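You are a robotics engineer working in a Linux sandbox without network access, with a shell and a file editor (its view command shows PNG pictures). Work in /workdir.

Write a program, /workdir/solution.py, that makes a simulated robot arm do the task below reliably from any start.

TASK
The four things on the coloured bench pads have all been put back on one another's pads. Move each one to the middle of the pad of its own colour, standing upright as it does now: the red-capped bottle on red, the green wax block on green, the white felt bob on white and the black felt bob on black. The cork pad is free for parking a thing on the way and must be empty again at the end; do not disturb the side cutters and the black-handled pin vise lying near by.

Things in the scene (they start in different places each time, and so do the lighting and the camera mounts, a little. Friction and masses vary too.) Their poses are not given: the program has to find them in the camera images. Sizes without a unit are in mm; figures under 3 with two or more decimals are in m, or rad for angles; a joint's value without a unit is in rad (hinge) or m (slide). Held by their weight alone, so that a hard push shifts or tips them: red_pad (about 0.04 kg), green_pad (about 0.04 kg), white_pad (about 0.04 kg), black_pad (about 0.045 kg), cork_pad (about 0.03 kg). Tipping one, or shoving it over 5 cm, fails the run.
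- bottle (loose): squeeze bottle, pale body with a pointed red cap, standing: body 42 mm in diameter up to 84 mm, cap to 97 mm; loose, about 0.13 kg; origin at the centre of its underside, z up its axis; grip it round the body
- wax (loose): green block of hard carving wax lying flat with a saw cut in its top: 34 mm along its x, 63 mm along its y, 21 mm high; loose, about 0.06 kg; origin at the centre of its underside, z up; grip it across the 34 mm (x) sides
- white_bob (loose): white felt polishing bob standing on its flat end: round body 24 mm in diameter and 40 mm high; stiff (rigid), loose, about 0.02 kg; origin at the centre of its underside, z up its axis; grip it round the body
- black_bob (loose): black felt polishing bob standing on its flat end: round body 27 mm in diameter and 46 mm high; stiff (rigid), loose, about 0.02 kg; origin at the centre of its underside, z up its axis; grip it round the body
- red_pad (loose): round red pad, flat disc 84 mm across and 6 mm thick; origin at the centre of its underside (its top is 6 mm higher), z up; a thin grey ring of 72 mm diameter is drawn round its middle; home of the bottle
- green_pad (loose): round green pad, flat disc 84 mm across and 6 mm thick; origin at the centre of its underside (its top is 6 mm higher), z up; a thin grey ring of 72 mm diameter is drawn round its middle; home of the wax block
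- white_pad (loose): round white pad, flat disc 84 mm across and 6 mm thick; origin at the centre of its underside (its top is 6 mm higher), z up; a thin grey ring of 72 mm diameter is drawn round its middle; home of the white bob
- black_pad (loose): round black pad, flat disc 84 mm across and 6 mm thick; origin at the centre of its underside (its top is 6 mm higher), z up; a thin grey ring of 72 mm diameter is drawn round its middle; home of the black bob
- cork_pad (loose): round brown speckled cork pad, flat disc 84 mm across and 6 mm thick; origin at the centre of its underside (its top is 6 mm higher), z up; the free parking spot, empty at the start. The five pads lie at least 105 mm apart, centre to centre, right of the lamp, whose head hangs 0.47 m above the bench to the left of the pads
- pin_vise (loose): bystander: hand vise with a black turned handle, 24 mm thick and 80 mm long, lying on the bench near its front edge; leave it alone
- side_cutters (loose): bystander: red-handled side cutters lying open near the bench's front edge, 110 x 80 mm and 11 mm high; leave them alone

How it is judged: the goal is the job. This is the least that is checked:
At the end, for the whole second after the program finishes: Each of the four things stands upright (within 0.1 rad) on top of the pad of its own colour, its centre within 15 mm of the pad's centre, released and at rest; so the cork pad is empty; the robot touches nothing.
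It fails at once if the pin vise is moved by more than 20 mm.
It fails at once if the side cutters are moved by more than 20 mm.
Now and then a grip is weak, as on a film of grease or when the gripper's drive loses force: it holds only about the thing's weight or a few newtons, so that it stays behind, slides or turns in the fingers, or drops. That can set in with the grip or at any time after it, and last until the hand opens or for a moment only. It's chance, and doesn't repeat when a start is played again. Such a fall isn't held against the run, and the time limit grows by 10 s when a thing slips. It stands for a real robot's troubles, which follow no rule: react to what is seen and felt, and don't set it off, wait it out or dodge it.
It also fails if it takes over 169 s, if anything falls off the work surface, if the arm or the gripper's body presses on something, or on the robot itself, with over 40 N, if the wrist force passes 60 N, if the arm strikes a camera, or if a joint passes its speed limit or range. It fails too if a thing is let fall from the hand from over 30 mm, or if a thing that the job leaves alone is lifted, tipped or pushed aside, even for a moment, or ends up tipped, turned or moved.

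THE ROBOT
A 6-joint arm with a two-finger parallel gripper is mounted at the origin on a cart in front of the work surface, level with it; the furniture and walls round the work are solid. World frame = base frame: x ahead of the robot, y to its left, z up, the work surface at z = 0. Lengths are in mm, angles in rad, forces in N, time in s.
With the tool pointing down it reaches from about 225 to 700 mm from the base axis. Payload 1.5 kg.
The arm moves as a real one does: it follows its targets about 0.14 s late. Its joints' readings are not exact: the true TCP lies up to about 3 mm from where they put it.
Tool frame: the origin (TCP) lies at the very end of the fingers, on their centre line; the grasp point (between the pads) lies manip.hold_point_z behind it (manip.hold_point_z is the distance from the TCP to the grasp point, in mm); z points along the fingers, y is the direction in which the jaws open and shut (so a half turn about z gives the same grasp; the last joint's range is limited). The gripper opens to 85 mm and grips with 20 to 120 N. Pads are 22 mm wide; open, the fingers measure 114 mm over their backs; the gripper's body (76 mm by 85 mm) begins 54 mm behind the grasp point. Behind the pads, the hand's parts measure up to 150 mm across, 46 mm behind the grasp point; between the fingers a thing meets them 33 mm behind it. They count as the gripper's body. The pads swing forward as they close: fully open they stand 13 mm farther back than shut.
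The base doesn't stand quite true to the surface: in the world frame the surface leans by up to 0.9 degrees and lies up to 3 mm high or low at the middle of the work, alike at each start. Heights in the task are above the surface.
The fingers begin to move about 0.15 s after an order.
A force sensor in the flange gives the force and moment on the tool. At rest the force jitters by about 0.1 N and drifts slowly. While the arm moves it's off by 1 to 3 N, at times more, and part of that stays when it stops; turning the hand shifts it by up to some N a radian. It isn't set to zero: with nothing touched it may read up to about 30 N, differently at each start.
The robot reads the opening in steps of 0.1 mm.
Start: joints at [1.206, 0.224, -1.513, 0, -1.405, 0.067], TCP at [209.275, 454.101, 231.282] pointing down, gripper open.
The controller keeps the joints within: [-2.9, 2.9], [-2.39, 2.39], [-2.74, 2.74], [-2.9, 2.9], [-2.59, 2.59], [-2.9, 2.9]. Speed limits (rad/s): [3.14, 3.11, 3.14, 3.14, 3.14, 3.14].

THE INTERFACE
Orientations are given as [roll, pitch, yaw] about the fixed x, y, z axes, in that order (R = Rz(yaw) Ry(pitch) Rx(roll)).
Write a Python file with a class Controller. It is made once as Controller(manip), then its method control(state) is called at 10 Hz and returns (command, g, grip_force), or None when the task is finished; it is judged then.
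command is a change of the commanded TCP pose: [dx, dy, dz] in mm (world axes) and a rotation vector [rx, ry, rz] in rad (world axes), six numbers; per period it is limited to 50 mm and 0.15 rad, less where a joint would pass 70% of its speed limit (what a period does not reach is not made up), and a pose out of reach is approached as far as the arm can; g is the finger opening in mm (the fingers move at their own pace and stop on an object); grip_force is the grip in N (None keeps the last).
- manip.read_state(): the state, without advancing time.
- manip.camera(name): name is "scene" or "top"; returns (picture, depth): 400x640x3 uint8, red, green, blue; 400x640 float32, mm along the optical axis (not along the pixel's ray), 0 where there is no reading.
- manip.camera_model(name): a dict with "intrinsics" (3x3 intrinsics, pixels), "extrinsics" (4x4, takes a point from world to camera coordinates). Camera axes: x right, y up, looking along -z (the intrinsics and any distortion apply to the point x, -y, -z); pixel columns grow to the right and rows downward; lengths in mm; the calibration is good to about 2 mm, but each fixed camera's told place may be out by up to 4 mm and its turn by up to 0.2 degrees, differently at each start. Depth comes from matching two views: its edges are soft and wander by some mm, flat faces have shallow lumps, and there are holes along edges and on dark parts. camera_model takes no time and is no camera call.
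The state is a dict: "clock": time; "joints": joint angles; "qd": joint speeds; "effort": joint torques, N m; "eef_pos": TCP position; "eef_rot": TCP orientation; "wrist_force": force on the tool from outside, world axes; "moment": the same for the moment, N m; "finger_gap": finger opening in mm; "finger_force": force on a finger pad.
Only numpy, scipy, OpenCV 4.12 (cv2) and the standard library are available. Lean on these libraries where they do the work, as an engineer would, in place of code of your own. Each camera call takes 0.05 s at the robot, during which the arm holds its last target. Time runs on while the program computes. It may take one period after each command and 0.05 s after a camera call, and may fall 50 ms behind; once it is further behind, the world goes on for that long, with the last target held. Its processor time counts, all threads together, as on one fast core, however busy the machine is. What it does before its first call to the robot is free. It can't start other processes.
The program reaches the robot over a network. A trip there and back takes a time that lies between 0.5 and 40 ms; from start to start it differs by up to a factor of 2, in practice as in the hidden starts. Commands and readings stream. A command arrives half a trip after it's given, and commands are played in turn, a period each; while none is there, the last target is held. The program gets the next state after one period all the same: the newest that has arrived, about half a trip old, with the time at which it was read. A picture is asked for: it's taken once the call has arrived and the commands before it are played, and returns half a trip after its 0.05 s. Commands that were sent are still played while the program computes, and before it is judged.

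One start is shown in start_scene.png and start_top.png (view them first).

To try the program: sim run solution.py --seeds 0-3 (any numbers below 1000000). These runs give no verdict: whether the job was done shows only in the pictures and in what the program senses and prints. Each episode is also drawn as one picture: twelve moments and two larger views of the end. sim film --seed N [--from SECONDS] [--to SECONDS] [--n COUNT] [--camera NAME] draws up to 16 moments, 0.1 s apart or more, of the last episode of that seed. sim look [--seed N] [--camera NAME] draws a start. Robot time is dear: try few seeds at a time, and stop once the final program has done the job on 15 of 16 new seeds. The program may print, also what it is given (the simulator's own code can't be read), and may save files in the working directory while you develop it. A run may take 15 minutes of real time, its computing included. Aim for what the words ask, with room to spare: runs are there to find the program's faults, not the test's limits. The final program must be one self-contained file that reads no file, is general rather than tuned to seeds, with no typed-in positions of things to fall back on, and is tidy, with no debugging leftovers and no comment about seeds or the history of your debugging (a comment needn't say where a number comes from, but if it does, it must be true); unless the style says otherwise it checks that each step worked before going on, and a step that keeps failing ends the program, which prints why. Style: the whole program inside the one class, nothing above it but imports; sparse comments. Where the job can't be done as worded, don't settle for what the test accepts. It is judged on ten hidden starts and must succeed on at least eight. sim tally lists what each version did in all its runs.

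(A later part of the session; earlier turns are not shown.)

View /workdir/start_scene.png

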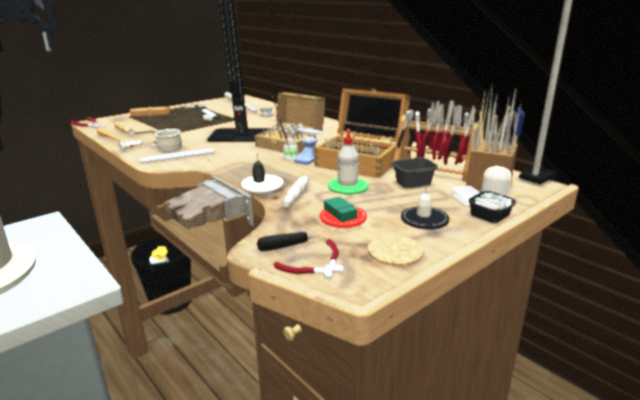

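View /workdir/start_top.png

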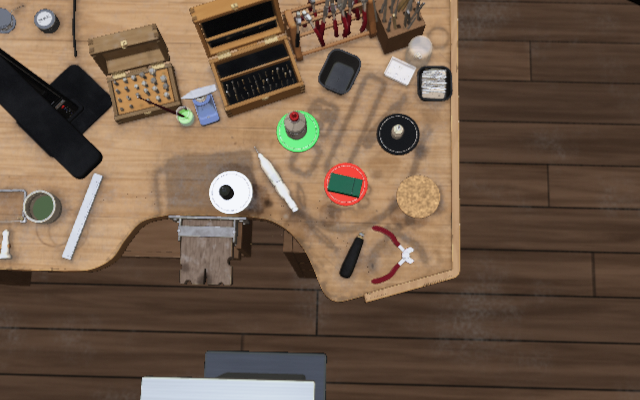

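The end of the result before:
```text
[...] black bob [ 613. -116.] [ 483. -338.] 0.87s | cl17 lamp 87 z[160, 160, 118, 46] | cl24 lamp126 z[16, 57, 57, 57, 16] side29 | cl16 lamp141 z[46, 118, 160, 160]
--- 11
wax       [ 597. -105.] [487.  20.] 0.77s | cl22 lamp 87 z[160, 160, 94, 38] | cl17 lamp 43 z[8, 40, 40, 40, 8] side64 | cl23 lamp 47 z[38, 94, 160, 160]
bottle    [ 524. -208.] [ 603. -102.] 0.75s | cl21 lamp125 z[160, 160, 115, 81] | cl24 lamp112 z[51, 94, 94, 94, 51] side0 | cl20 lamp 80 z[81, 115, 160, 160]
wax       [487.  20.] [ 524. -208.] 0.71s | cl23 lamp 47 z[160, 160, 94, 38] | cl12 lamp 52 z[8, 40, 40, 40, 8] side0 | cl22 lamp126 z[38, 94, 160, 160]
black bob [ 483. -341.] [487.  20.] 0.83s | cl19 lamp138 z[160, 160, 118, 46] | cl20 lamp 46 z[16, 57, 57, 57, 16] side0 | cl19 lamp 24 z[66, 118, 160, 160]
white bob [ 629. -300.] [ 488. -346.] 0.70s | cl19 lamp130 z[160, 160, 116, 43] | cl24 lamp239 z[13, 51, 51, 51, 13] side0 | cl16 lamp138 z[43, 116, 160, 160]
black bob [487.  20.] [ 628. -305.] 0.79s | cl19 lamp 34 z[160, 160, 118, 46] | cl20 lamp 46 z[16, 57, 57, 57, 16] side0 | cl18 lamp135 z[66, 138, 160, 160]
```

```bash
cd /workdir; mkdir -p logs; cat > devtail.py <<'E'


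import pickle, glob, os, time
Base = Controller
class Controller(Base):
    def __init__(s, manip):
        s.L=[]; s.E=[]; s.caps=[]; s.phase=''
        super().__init__(manip)
    def say(s,*a):
        t=' '.join(['%.1f'%s.state['clock']]+[str(x) for x in a]); s.E.append(t); print(t)
    def control(s, st):
        try: r=super().control(st)
        except Exception:
            import traceback; traceback.print_exc(); print(traceback.format_exc()); r=None
        s.L.append((st,s.target[0].copy(),s.opening,s.phase,s.pose()[0] if hasattr(s,'plane') else None))
        if r is None:
            s.say('END offset',s.offset.round(1),'errs',{n:np.round(s.things[n][0][:2]-s.pads[v['pad']],1).tolist() for n,v in s.THINGS.items() if n in s.things})
            f='logs/%d_%d.pkl'%(time.time()*1000,os.getpid()); print(f)
            pickle.dump((s.L,s.E,s.caps,s.manip.camera_model('top')),open(f,'wb'))
        return r
    def capture(s,n):
        p,c=super().capture(n); s.caps.append((p.astype(np.float16),(np.linalg.norm(c-s.eye,axis=2)/np.linalg.norm(s.rays,axis=2)).astype(np.float32))); return p,c
    def transfer(s,name,pad):
        s.phase=name; t0=s.state['clock']; p0=s.things[name][0][:2].round(); up=s.is_upright(name); s.notes=[]
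        r=yield from super().transfer(name,pad)
        s.say(name,p0,'' if up else 'FALLEN','->',pad,s.pads[pad],r or 'ok',*s.notes); s.phase=''
        return r
    def lower(s,pose,speed,stop=None):
        f0=s.force()[2]; i=len(s.L)
        r=yield from super().lower(pose,speed,stop)
        if not r and hasattr(s,'notes'): s.notes.append('touch%+.1f/%.0fN'%(s.pose()[0][2]-pose[0][2],max(l[0]['wrist_force'][2] for l in s.L[i:])-f0))
        return r
    def learn_offset(s,name,e):
        super().learn_offset(name,e); print('      seen-expected',(s.things[name][0]-e)[:2].round(1),'jaw',s.jaw_axis.round(1),'off',s.offset.round(1))
E
cat > dev.sh <<'E'
cat solution.py devtail.py $2 > dev.py; sim run dev.py --seeds $1
E
time sh dev.sh 0-1
```

```text
seed 0: ran (99.59 s, 3.82 s of it while the program computed)
  peaks (forces smoothed over 0.04 s; joint_speed as a share of its limit): {'wrist_N': 15.7, 'joint_speed': 0.37}
  printed:
    20.0 wax [506.  14.]  -> cork [ 500. -344.] ok touch+2.3/15N
          seen-expected [ 1.6 -1.2] jaw [-1.  -0.2] off [-1.1 -0.2  4. ]
    34.9 white bob [ 526. -199.]  -> white [507.  17.] ok touch+1.9/13N
          seen-expected [1.2 1.2] jaw [-0.2 -1. ] off [-1.  -1.3  4. ]
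    48.4 wax [ 502. -345.]  -> green [ 524. -201.] ok touch+2.2/17N
          seen-expected [1.3 2.1] jaw [-1.  -0.2] off [-1.7 -1.2  4. ]
    63.0 black bob [ 641. -310.]  -> cork [ 500. -344.] ok touch+1.7/10N
          seen-expected [-1.5 -2.9] jaw [-0.5 -0.9] off [-1.6  0.1  4. ]
    78.3 bottle [633. -99.]  -> red [ 641. -310.] ok touch+2.3/9N
          seen-expected [-2.8  2. ] jaw [-0.3 -1. ] off [-1.5 -0.3  4. ]
    94.9 black bob [ 499. -348.]  -> black [ 625. -102.] ok touch+2.4/11N
          seen-expected [ 0.3 -1.6] jaw [-0.4 -0.9] off [-1.5  0.1  4. ]
    Done: all four things stand on their own pads.
    97.7 END offset [-1.5  0.1  4. ] errs {'bottle': [-2.3, 1.7], 'wax': [0.3, 1.9], 'black bob': [0.3, -1.6], 'white bob': [0.5, 1.0]}
    logs/1799220598679_1297.pkl
seed 1: ran (81.2 s, 2.98 s of it while the program computed)
  peaks (forces smoothed over 0.04 s; joint_speed as a share of its limit): {'wrist_N': 15.26, 'joint_speed': 0.33}
  printed:
    17.3 wax [ 482. -338.]  -> cork [ 625. -289.] ok touch+2.4/11N
          seen-expected [1.5 2.6] jaw [-0.3 -1. ] off [-0.7 -2.2  7.3]
    32.8 white bob [ 611. -111.]  -> white [ 481. -343.] ok touch+2.3/12N
          seen-expected [-1.7 -0.2] jaw [-0.4 -0.9] off [-0.5 -1.9  7.3]
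    47.9 black bob [500.  29.]  -> black [ 610. -107.] ok touch+2.2/10N
          seen-expected [ 0.2 -0.2] jaw [-0.1 -1. ] off [-0.5 -1.8  7.3]
    63.3 bottle [ 518. -209.]  -> red [499.  34.] ok touch+2.3/16N
          seen-expected [1.3 1.4] jaw [-0.2 -1. ] off [-0.3 -2.2  7.3]
    76.7 wax [ 626. -286.]  -> green [ 519. -215.] ok
          seen-expected [-0.1  0.6] jaw [-0.3 -1. ] off [-0.5 -2.3  7.3]
    Done: all four things stand on their own pads.
    79.4 END offset [-0.5 -2.3  7.3] errs {'bottle': [1.2, 1.4], 'wax': [-0.1, 0.6], 'black bob': [1.0, 0.0], 'white bob': [-1.7, -0.5]}
    logs/1799220541248_1298.pkl
seed 0 drawn, picture: /workdir/pics/film_15_0.png
seed 1 drawn, picture: /workdir/pics/film_15_1.png
2 run

real	5m20.060s
user	0m0.098s
sys	0m0.020s
```

View /workdir/pics/film_15_0.png

```bash
cd /workdir; cat > tr.py <<'E'
import pickle,sys,numpy as np
L,E,caps,M=pickle.load(open(sys.argv[1],'rb'));a,b=float(sys.argv[2]),float(sys.argv[3])
for st,t,o,ph,p in L:
    if a<=st['clock']<=b: print('%.1f'%st['clock'],np.round(st['eef_pos'],1),'tz%.1f'%t[2],'F',np.round(st['wrist_force'],1),'gap%.1f/%.0f ff%.1f'%(st['finger_gap'],o,st['finger_force']))
E
python3 tr.py logs/1799220598679_1297.pkl 6.5 21
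```

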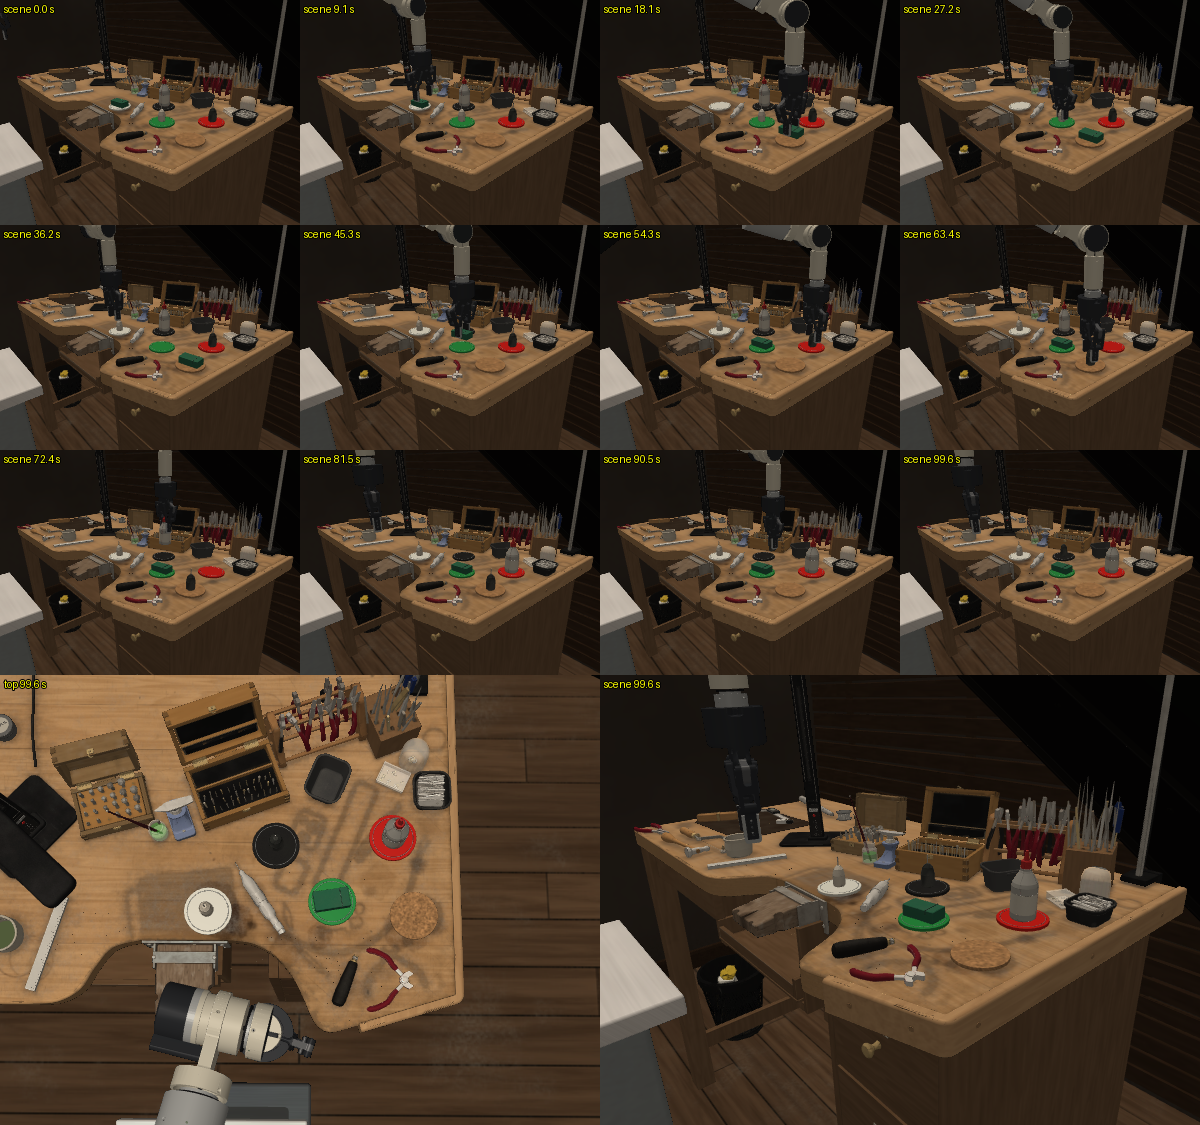

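```text
6.5 [ 501.5 -344.5    9.8] tz9.8 F [ 8.7 -2.2  3.5] gap-0.0/0 ff6.7
6.6 [ 501.5 -344.5    9.8] tz9.8 F [ 8.8 -2.4  3.6] gap-0.0/0 ff6.7
6.7 [ 501.5 -344.5    9.8] tz11.5 F [ 8.7 -2.2  3.5] gap-0.0/0 ff6.7
6.8 [ 501.5 -344.5    9.8] tz14.8 F [ 8.6 -2.2  3.4] gap-0.0/0 ff6.7
6.9 [ 501.5 -344.5    9.8] tz19.8 F [ 9.2 -2.6  3.1] gap-0.0/0 ff6.6
7.0 [ 501.  -344.2   10.4] tz24.8 F [ 11.7  -5.  -10.1] gap0.0/0 ff0.0
7.1 [ 499.4 -343.3   14.2] tz28.2 F [11.3 -4.2 -9.5] gap0.0/0 ff0.0
7.2 [ 498.8 -342.9   20.1] tz29.8 F [ 12.   -4.2 -11.2] gap0.0/0 ff0.0
7.3 [ 498.6 -342.9   25. ] tz32.6 F [ 12.1  -5.3 -10.4] gap0.0/66 ff0.0
7.6 [ 499.7 -343.9   30.3] tz35.8 F [ 11.5  -4.4 -11.6] gap0.0/66 ff0.0
7.7 [ 499.9 -343.7   34.4] tz39.4 F [ 11.4  -5.4 -10.8] gap5.9/66 ff0.0
7.8 [ 494.7 -334.4   37.2] tz43.4 F [ 11.7  -5.  -10.8] gap20.8/66 ff0.0
7.9 [ 489.  -318.8   40.3] tz45.1 F [11.2 -4.8 -8.9] gap35.8/66 ff0.0
8.0 [ 482.  -297.4   44. ] tz46.8 F [ 11.2  -6.6 -11.7] gap50.7/66 ff0.0
8.1 [ 473.8 -272.2   46.8] tz48.4 F [ 9.8 -7.1 -9.2] gap65.0/66 ff0.0
8.2 [ 465.1 -246.1   48.8] tz49.6 F [10.1 -7.2 -8.9] gap66.0/66 ff0.0
8.3 [ 456.6 -220.1   50.5] tz50.0 F [ 10.5 -11.4  -9. ] gap66.0/66 ff0.0
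8.4 [ 450.3 -194.7   52. ] tz49.7 F [  9.5 -10.1  -9.1] gap66.0/66 ff0.0
8.5 [ 447.9 -170.4   52.8] tz48.7 F [  8.8  -8.4 -11.1] gap66.0/66 ff0.0
8.6 [ 449.7 -146.9   52.9] tz47.5 F [  8.7 -12.8 -11.4] gap66.0/66 ff0.0
8.7 [ 455.6 -124.    52.6] tz46.3 F [ 10.5 -11.2  -8.7] gap66.0/66 ff0.0
8.8 [ 461.5 -100.9   51.9] tz45.1 F [  7.9 -11.2 -12.4] gap66.0/66 ff0.0
8.9 [469.5 -78.1  50.6] tz43.9 F [  6.2 -12.6  -9.2] gap66.0/66 ff0.0
9.0 [479.3 -55.2  49.5] tz42.9 F [  6.9 -13.3  -8.7] gap66.0/66 ff0.0
9.1 [489.2 -32.5  48.4] tz42.3 F [  7.  -12.9  -9. ] gap66.0/66 ff0.0
9.2 [496.9 -13.2  47.3] tz42.0 F [  5.4 -13.  -11.4] gap66.0/66 ff0.0
9.3 [502.    0.7  46.5] tz42.0 F [  6.5 -12.6 -10.3] gap66.0/66 ff0.0
9.4 [505.    8.7  46. ] tz42.0 F [  5.4 -13.   -9.3] gap66.0/66 ff0.0
9.5 [505.8  11.7  45.2] tz42.0 F [  5.6 -13.4 -10.5] gap66.0/66 ff0.0
9.6 [505.8  12.7  44.1] tz39.2 F [  5.8 -13.6  -9.8] gap66.0/66 ff0.0
9.7 [505.7  13.3  43.2] tz33.7 F [  5.2 -13.9 -10.3] gap66.0/66 ff0.0
9.8 [504.7  13.7  41. ] tz28.2 F [  6.  -13.5  -9.8] gap66.0/66 ff0.0
9.9 [506.   14.1  37. ] tz22.7 F [  5.4 -13.2 -10. ] gap66.0/66 ff0.0
10.0 [507.9  14.2  32.3] tz20.0 F [  4.8 -12.3 -11.3] gap66.0/66 ff0.0
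10.1 [508.1  14.3  26.9] tz20.0 F [  6.  -12.5 -10.6] gap66.0/66 ff0.0
10.2 [506.7  14.2  22.4] tz20.0 F [  4.6 -13.1 -10.3] gap66.0/66 ff0.0
10.3 [506.3  14.1  21. ] tz19.0 F [  5.5 -13.5  -9.9] gap66.0/66 ff0.0
10.4 [506.4  14.1  20.9] tz17.0 F [  5.7 -13.5  -9.8] gap66.0/66 ff0.0
10.5 [506.4  14.1  20.3] tz15.0 F [  5.4 -13.5  -9.6] gap66.0/66 ff0.0
10.6 [506.2  14.1  18.4] tz13.0 F [  5.8 -13.6  -9.6] gap66.0/66 ff0.0
10.7 [506.   14.1  16.2] tz12.0 F [  5.6 -13.7  -9.6] gap66.0/66 ff0.0
10.8 [505.9  14.1  14.2] tz12.0 F [  5.2 -13.9  -9.8] gap66.0/66 ff0.0
10.9 [505.8  14.1  12.9] tz12.0 F [  5.3 -13.4 -10.3] gap66.0/66 ff0.0
11.0 [505.8  14.1  12.6] tz12.0 F [  5.3 -13.2 -10. ] gap66.0/58 ff0.0
11.1 [505.9  14.1  12.5] tz12.0 F [  5.4 -13.3 -10.2] gap66.0/50 ff0.0
11.2 [505.9  14.1  12.5] tz12.0 F [  5.4 -13.3 -10.2] gap60.2/42 ff0.0
11.3 [505.9  14.1  12.5] tz12.0 F [  5.1 -13.2 -10.4] gap52.1/34 ff0.0
11.4 [505.9  14.1  12.5] tz12.0 F [  5.4 -13.3 -10.4] gap44.1/26 ff0.0
11.5 [505.9  14.1  12.5] tz12.0 F [  5.  -13.4 -10.3] gap36.1/18 ff0.0
11.6 [506.1  14.1  12.7] tz12.0 F [  5.7 -11.6  -1.5] gap33.6/10 ff31.5
11.7 [506.1  14.1  12.7] tz12.0 F [  5.7 -11.4  -1.7] gap33.6/2 ff31.5
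11.8 [506.1  14.1  12.7] tz13.3 F [  6.  -11.4  -1.6] gap33.6/0 ff31.5
11.9 [506.1  14.1  12.7] tz16.0 F [  5.6 -11.5  -1.7] gap33.6/0 ff31.5
12.0 [506.1  14.1  12.7] tz20.0 F [  5.7 -11.5  -1.9] gap33.6/0 ff31.5
12.1 [506.   14.   12.7] tz25.3 F [  6.  -12.9  -8.1] gap33.6/0 ff30.8
12.2 [504.2  13.9  14.7] tz30.6 F [  5.3 -13.2 -10.8] gap33.6/0 ff30.4
12.3 [502.9  13.7  20. ] tz36.0 F [  5.2 -12.6 -11. ] gap33.6/0 ff30.4
12.4 [502.9  13.7  26.4] tz40.0 F [  4.8 -12.7 -11.5] gap33.6/0 ff30.4
12.5 [504.5  13.9  33.2] tz42.6 F [  5.2 -12.3 -11. ] gap33.6/0 ff30.4
12.6 [505.4  13.9  38.5] tz44.0 F [  5.2 -13.2 -11. ] gap33.6/0 ff30.4
12.7 [505.6  14.   41.8] tz44.0 F [  5.3 -13.3 -10.7] gap33.6/0 ff30.4
12.8 [505.8  14.   43.7] tz44.0 F [  5.7 -13.1 -11. ] gap33.6/0 ff30.4
12.9 [505.8  14.   44.2] tz44.0 F [  5.5 -13.4 -11.1] gap33.6/0 ff30.4
13.0 [505.7  14.   44.3] tz44.3 F [  5.6 -13.6 -11.1] gap33.6/0 ff30.4
13.1 [505.7  14.   44.3] tz44.9 F [  5.6 -13.4 -10.9] gap33.6/0 ff30.4
13.2 [506.   13.8  45. ] tz45.8 F [  5.3 -13.2 -11.1] gap33.6/0 ff30.4
13.3 [506.7  10.   46.7] tz47.0 F [  5.5 -13.4 -11. ] gap33.6/0 ff30.4
13.4 [507.    2.2  48.5] tz48.2 F [  6.  -11.7  -9.9] gap33.6/0 ff30.4
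13.5 [504.   -8.3  48.8] tz49.4 F [  4.9 -12.1 -11.2] gap33.6/0 ff30.4
13.6 [500.9 -19.3  49.2] tz50.6 F [  4.7 -13.3 -11.9] gap33.6/0 ff30.4
13.7 [498.5 -30.2  50.2] tz51.8 F [  4.6 -12.6 -11.2] gap33.6/0 ff30.4
13.8 [496.3 -40.8  51.2] tz53.1 F [  4.3 -13.4 -11.2] gap33.6/0 ff30.4
13.9 [494.2 -51.3  52.3] tz54.3 F [  4.8 -14.1 -10.7] gap33.6/0 ff30.4
14.0 [492.2 -61.8  53.4] tz55.5 F [  4.4 -13.5 -11. ] gap33.6/0 ff30.4
14.1 [490.2 -72.3  54.6] tz56.7 F [  5.4 -12.5 -10.7] gap33.6/0 ff30.4
14.2 [488.2 -82.7  55.8] tz57.9 F [  5.6 -12.4 -11. ] gap33.6/0 ff30.4
14.3 [485.9 -93.2  56.7] tz59.1 F [  5.5 -12.7 -11.1] gap33.6/0 ff30.4
14.4 [ 483.2 -103.6   57.4] tz60.3 F [  5.  -13.1 -11.4] gap33.6/0 ff30.4
14.5 [ 480.1 -113.8   57.8] tz61.5 F [  5.7 -12.7 -10.2] gap33.6/0 ff30.4
14.6 [ 477.2 -124.1   58.4] tz62.7 F [  4.9 -13.5 -11.5] gap33.6/0 ff30.4
14.7 [ 476.6 -134.8   60.5] tz63.4 F [  5.2 -14.  -10.6] gap33.6/0 ff30.4
14.8 [ 475.9 -145.5   62.9] tz63.4 F [  4.4 -12.7 -10.7] gap33.6/0 ff30.4
14.9 [ 475.7 -156.3   65.7] tz62.8 F [  5.3 -13.9 -11.4] gap33.6/0 ff30.4
15.0 [ 476.  -167.    66.8] tz61.6 F [  4.9 -13.5 -11. ] gap33.6/0 ff30.4
15.1 [ 476.  -177.4   65.4] tz60.5 F [  4.5 -12.6 -10.7] gap33.6/0 ff30.4
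15.2 [ 476.9 -187.9   63.4] tz59.3 F [  5.5 -12.5 -10.8] gap33.6/0 ff30.4
15.3 [ 478.3 -198.4   61.8] tz58.1 F [  4.4 -12.7 -11.6] gap33.6/0 ff30.4
15.4 [ 479.9 -208.9   60.4] tz57.0 F [  6.4 -12.9 -10.5] gap33.6/0 ff30.4
15.5 [ 481.4 -219.4   59.1] tz55.8 F [  5.  -13.4 -11.2] gap33.6/0 ff30.4
15.6 [ 483. -230.   58.] tz54.6 F [  7.  -12.8 -10.7] gap33.6/0 ff30.4
15.7 [ 484.6 -240.5   56.8] tz53.5 F [  6.5 -13.  -10.5] gap33.6/0 ff30.4
15.8 [ 486.2 -251.1   55.6] tz52.3 F [  5.4 -12.9 -10.8] gap33.6/0 ff30.4
15.9 [ 487.8 -261.7   54.4] tz51.1 F [  6.1 -12.5 -12. ] gap33.6/0 ff30.4
16.0 [ 489.3 -272.2   53.3] tz50.0 F [  5.7 -14.  -10.7] gap33.6/0 ff30.4
16.1 [ 490.9 -282.8   52.1] tz48.8 F [  5.7 -13.  -11.2] gap33.6/0 ff30.4
16.2 [ 492.5 -293.3   50.9] tz47.6 F [  5.8 -13.3 -11. ] gap33.6/0 ff30.4
16.3 [ 494.1 -303.9   49.8] tz46.5 F [  5.7 -13.2 -10.6] gap33.6/0 ff30.4
16.4 [ 495.7 -314.4   48.6] tz45.6 F [  4.4 -14.1 -10.7] gap33.6/0 ff30.4
16.5 [ 497.3 -324.8   47.4] tz45.0 F [  5.2 -12.6 -10.5] gap33.6/0 ff30.4
16.6 [ 498.5 -333.4   46.3] tz44.7 F [  5.2 -13.  -11.4] gap33.6/0 ff30.4
16.7 [ 499.3 -339.3   45.5] tz44.7 F [  5.3 -12.5 -11.3] gap33.6/0 ff30.4
16.8 [ 499.7 -342.7   45.2] tz44.7 F [  5.8 -13.1 -10.6] gap33.6/0 ff30.4
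16.9 [ 499.9 -343.6   45.2] tz44.7 F [  5.8 -13.4 -10.9] gap33.6/0 ff30.4
17.0 [ 500.1 -343.5   45.2] tz43.7 F [  5.5 -13.4 -10.6] gap33.6/0 ff30.4
17.1 [ 500.1 -343.5   45.3] tz41.8 F [  5.6 -13.4 -10.6] gap33.6/0 ff30.4
17.2 [ 500.  -343.4   44.9] tz39.8 F [  5.6 -13.6 -10.7] gap33.6/0 ff30.4
17.3 [ 499.6 -343.1   43.4] tz37.8 F [  5.1 -13.3 -11. ] gap33.6/0 ff30.4
17.4 [ 499.9 -343.3   41.7] tz35.9 F [  5.  -13.5 -11.2] gap33.6/0 ff30.4
17.5 [ 500.9 -343.9   40.2] tz33.9 F [  5.  -13.1 -11.5] gap33.6/0 ff30.4
17.6 [ 501.7 -344.4   38.7] tz31.9 F [  5.1 -13.  -11.5] gap33.6/0 ff30.4
17.7 [ 501.8 -344.5   36.7] tz29.9 F [  4.6 -13.  -10.8] gap33.6/0 ff30.4
17.8 [ 501.  -344.    33.9] tz28.0 F [  5.6 -13.1 -10.4] gap33.6/0 ff30.4
17.9 [ 500.7 -343.8   31.5] tz26.0 F [  5.5 -12.8 -10.5] gap33.6/0 ff30.4
18.0 [ 500.5 -343.7   29.4] tz24.0 F [  5.6 -13.2 -10.4] gap33.6/0 ff30.4
18.1 [ 500.2 -344.    27.3] tz22.1 F [  5.4 -13.2 -10.7] gap33.6/0 ff30.4
18.2 [ 500.1 -344.    25.3] tz20.1 F [  5.  -14.1 -10.8] gap33.6/0 ff30.4
18.3 [ 500.1 -344.    23.3] tz18.1 F [  5.7 -13.7 -10.2] gap33.6/0 ff30.4
18.4 [ 500.  -344.    21.3] tz16.2 F [  5.  -13.4 -10.1] gap33.6/0 ff30.4
18.5 [ 500.  -343.9   19.3] tz14.2 F [  5.4 -13.6 -10.1] gap33.6/0 ff30.4
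18.6 [ 500.  -343.9   17.3] tz12.2 F [  4.9 -12.7 -11.2] gap33.6/0 ff30.4
18.7 [ 500.  -343.9   15.3] tz11.2 F [  5.  -13.1 -10.7] gap33.6/0 ff30.4
18.8 [ 500.  -344.    13.5] tz13.5 F [  4.2 -11.8  -1.2] gap33.6/0 ff31.8
18.9 [ 500.  -344.    13.5] tz13.5 F [  2.8 -11.2   4.5] gap33.6/0 ff32.3
19.0 [ 500.  -344.    13.5] tz13.5 F [  3.  -11.3   4.3] gap33.6/0 ff32.3
19.1 [ 500.  -344.    13.5] tz13.5 F [  3.  -11.4   4.6] gap33.6/40 ff32.3
19.2 [ 500.  -344.    13.5] tz13.5 F [  3.1 -11.3   4.7] gap33.6/46 ff32.3
19.3 [ 499.9 -343.9   13.3] tz13.5 F [  5.3 -13.7  -9.6] gap38.9/52 ff0.0
19.4 [ 499.8 -343.8   13.2] tz13.5 F [  4.9 -13.3 -10.7] gap44.8/58 ff0.0
19.5 [ 499.9 -343.8   13.2] tz13.5 F [  5.4 -13.5 -10.3] gap50.8/64 ff0.0
19.6 [ 499.9 -343.8   13.2] tz13.5 F [  5.6 -13.1 -10.1] gap56.8/66 ff0.0
19.7 [ 499.9 -343.9   13.2] tz13.5 F [  5.3 -13.2  -9.9] gap62.8/66 ff0.0
19.8 [ 499.9 -343.8   13.2] tz13.5 F [  5.3 -13.2 -10. ] gap65.9/66 ff0.0
19.9 [ 499.9 -343.8   13.2] tz13.5 F [  5.5 -13.3 -10. ] gap66.0/66 ff0.0
20.0 [ 499.9 -343.8   13.2] tz16.0 F [  5.3 -13.1 -10. ] gap66.0/66 ff0.0
20.1 [ 499.9 -343.8   13.2] tz21.0 F [  5.3 -13.2 -10. ] gap66.0/66 ff0.0
20.2 [ 499.7 -343.7   13.6] tz28.5 F [  5.1 -13.4 -10.6] gap66.0/66 ff0.0
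20.3 [ 498.4 -342.9   17.2] tz36.0 F [  5.8 -13.3 -10.9] gap66.0/66 ff0.0
20.4 [ 497.5 -342.4   23.9] tz41.0 F [  5.5 -13.  -10.9] gap66.0/66 ff0.0
20.5 [ 498.7 -343.1   32.5] tz43.5 F [  5.1 -14.3 -10.1] gap66.0/66 ff0.0
20.6 [ 499.7 -343.7   39.3] tz43.5 F [  5.8 -13.6 -10.9] gap66.0/66 ff0.0
20.7 [ 499.9 -343.9   42.8] tz43.5 F [  5.2 -13.  -10.7] gap66.0/66 ff0.0
20.8 [ 499.9 -343.8   43.7] tz43.5 F [  5.1 -13.4 -10.1] gap66.0/66 ff0.0
20.9 [ 499.8 -343.8   43.8] tz45.7 F [  5.1 -13.1 -10.4] gap66.0/66 ff0.0
```

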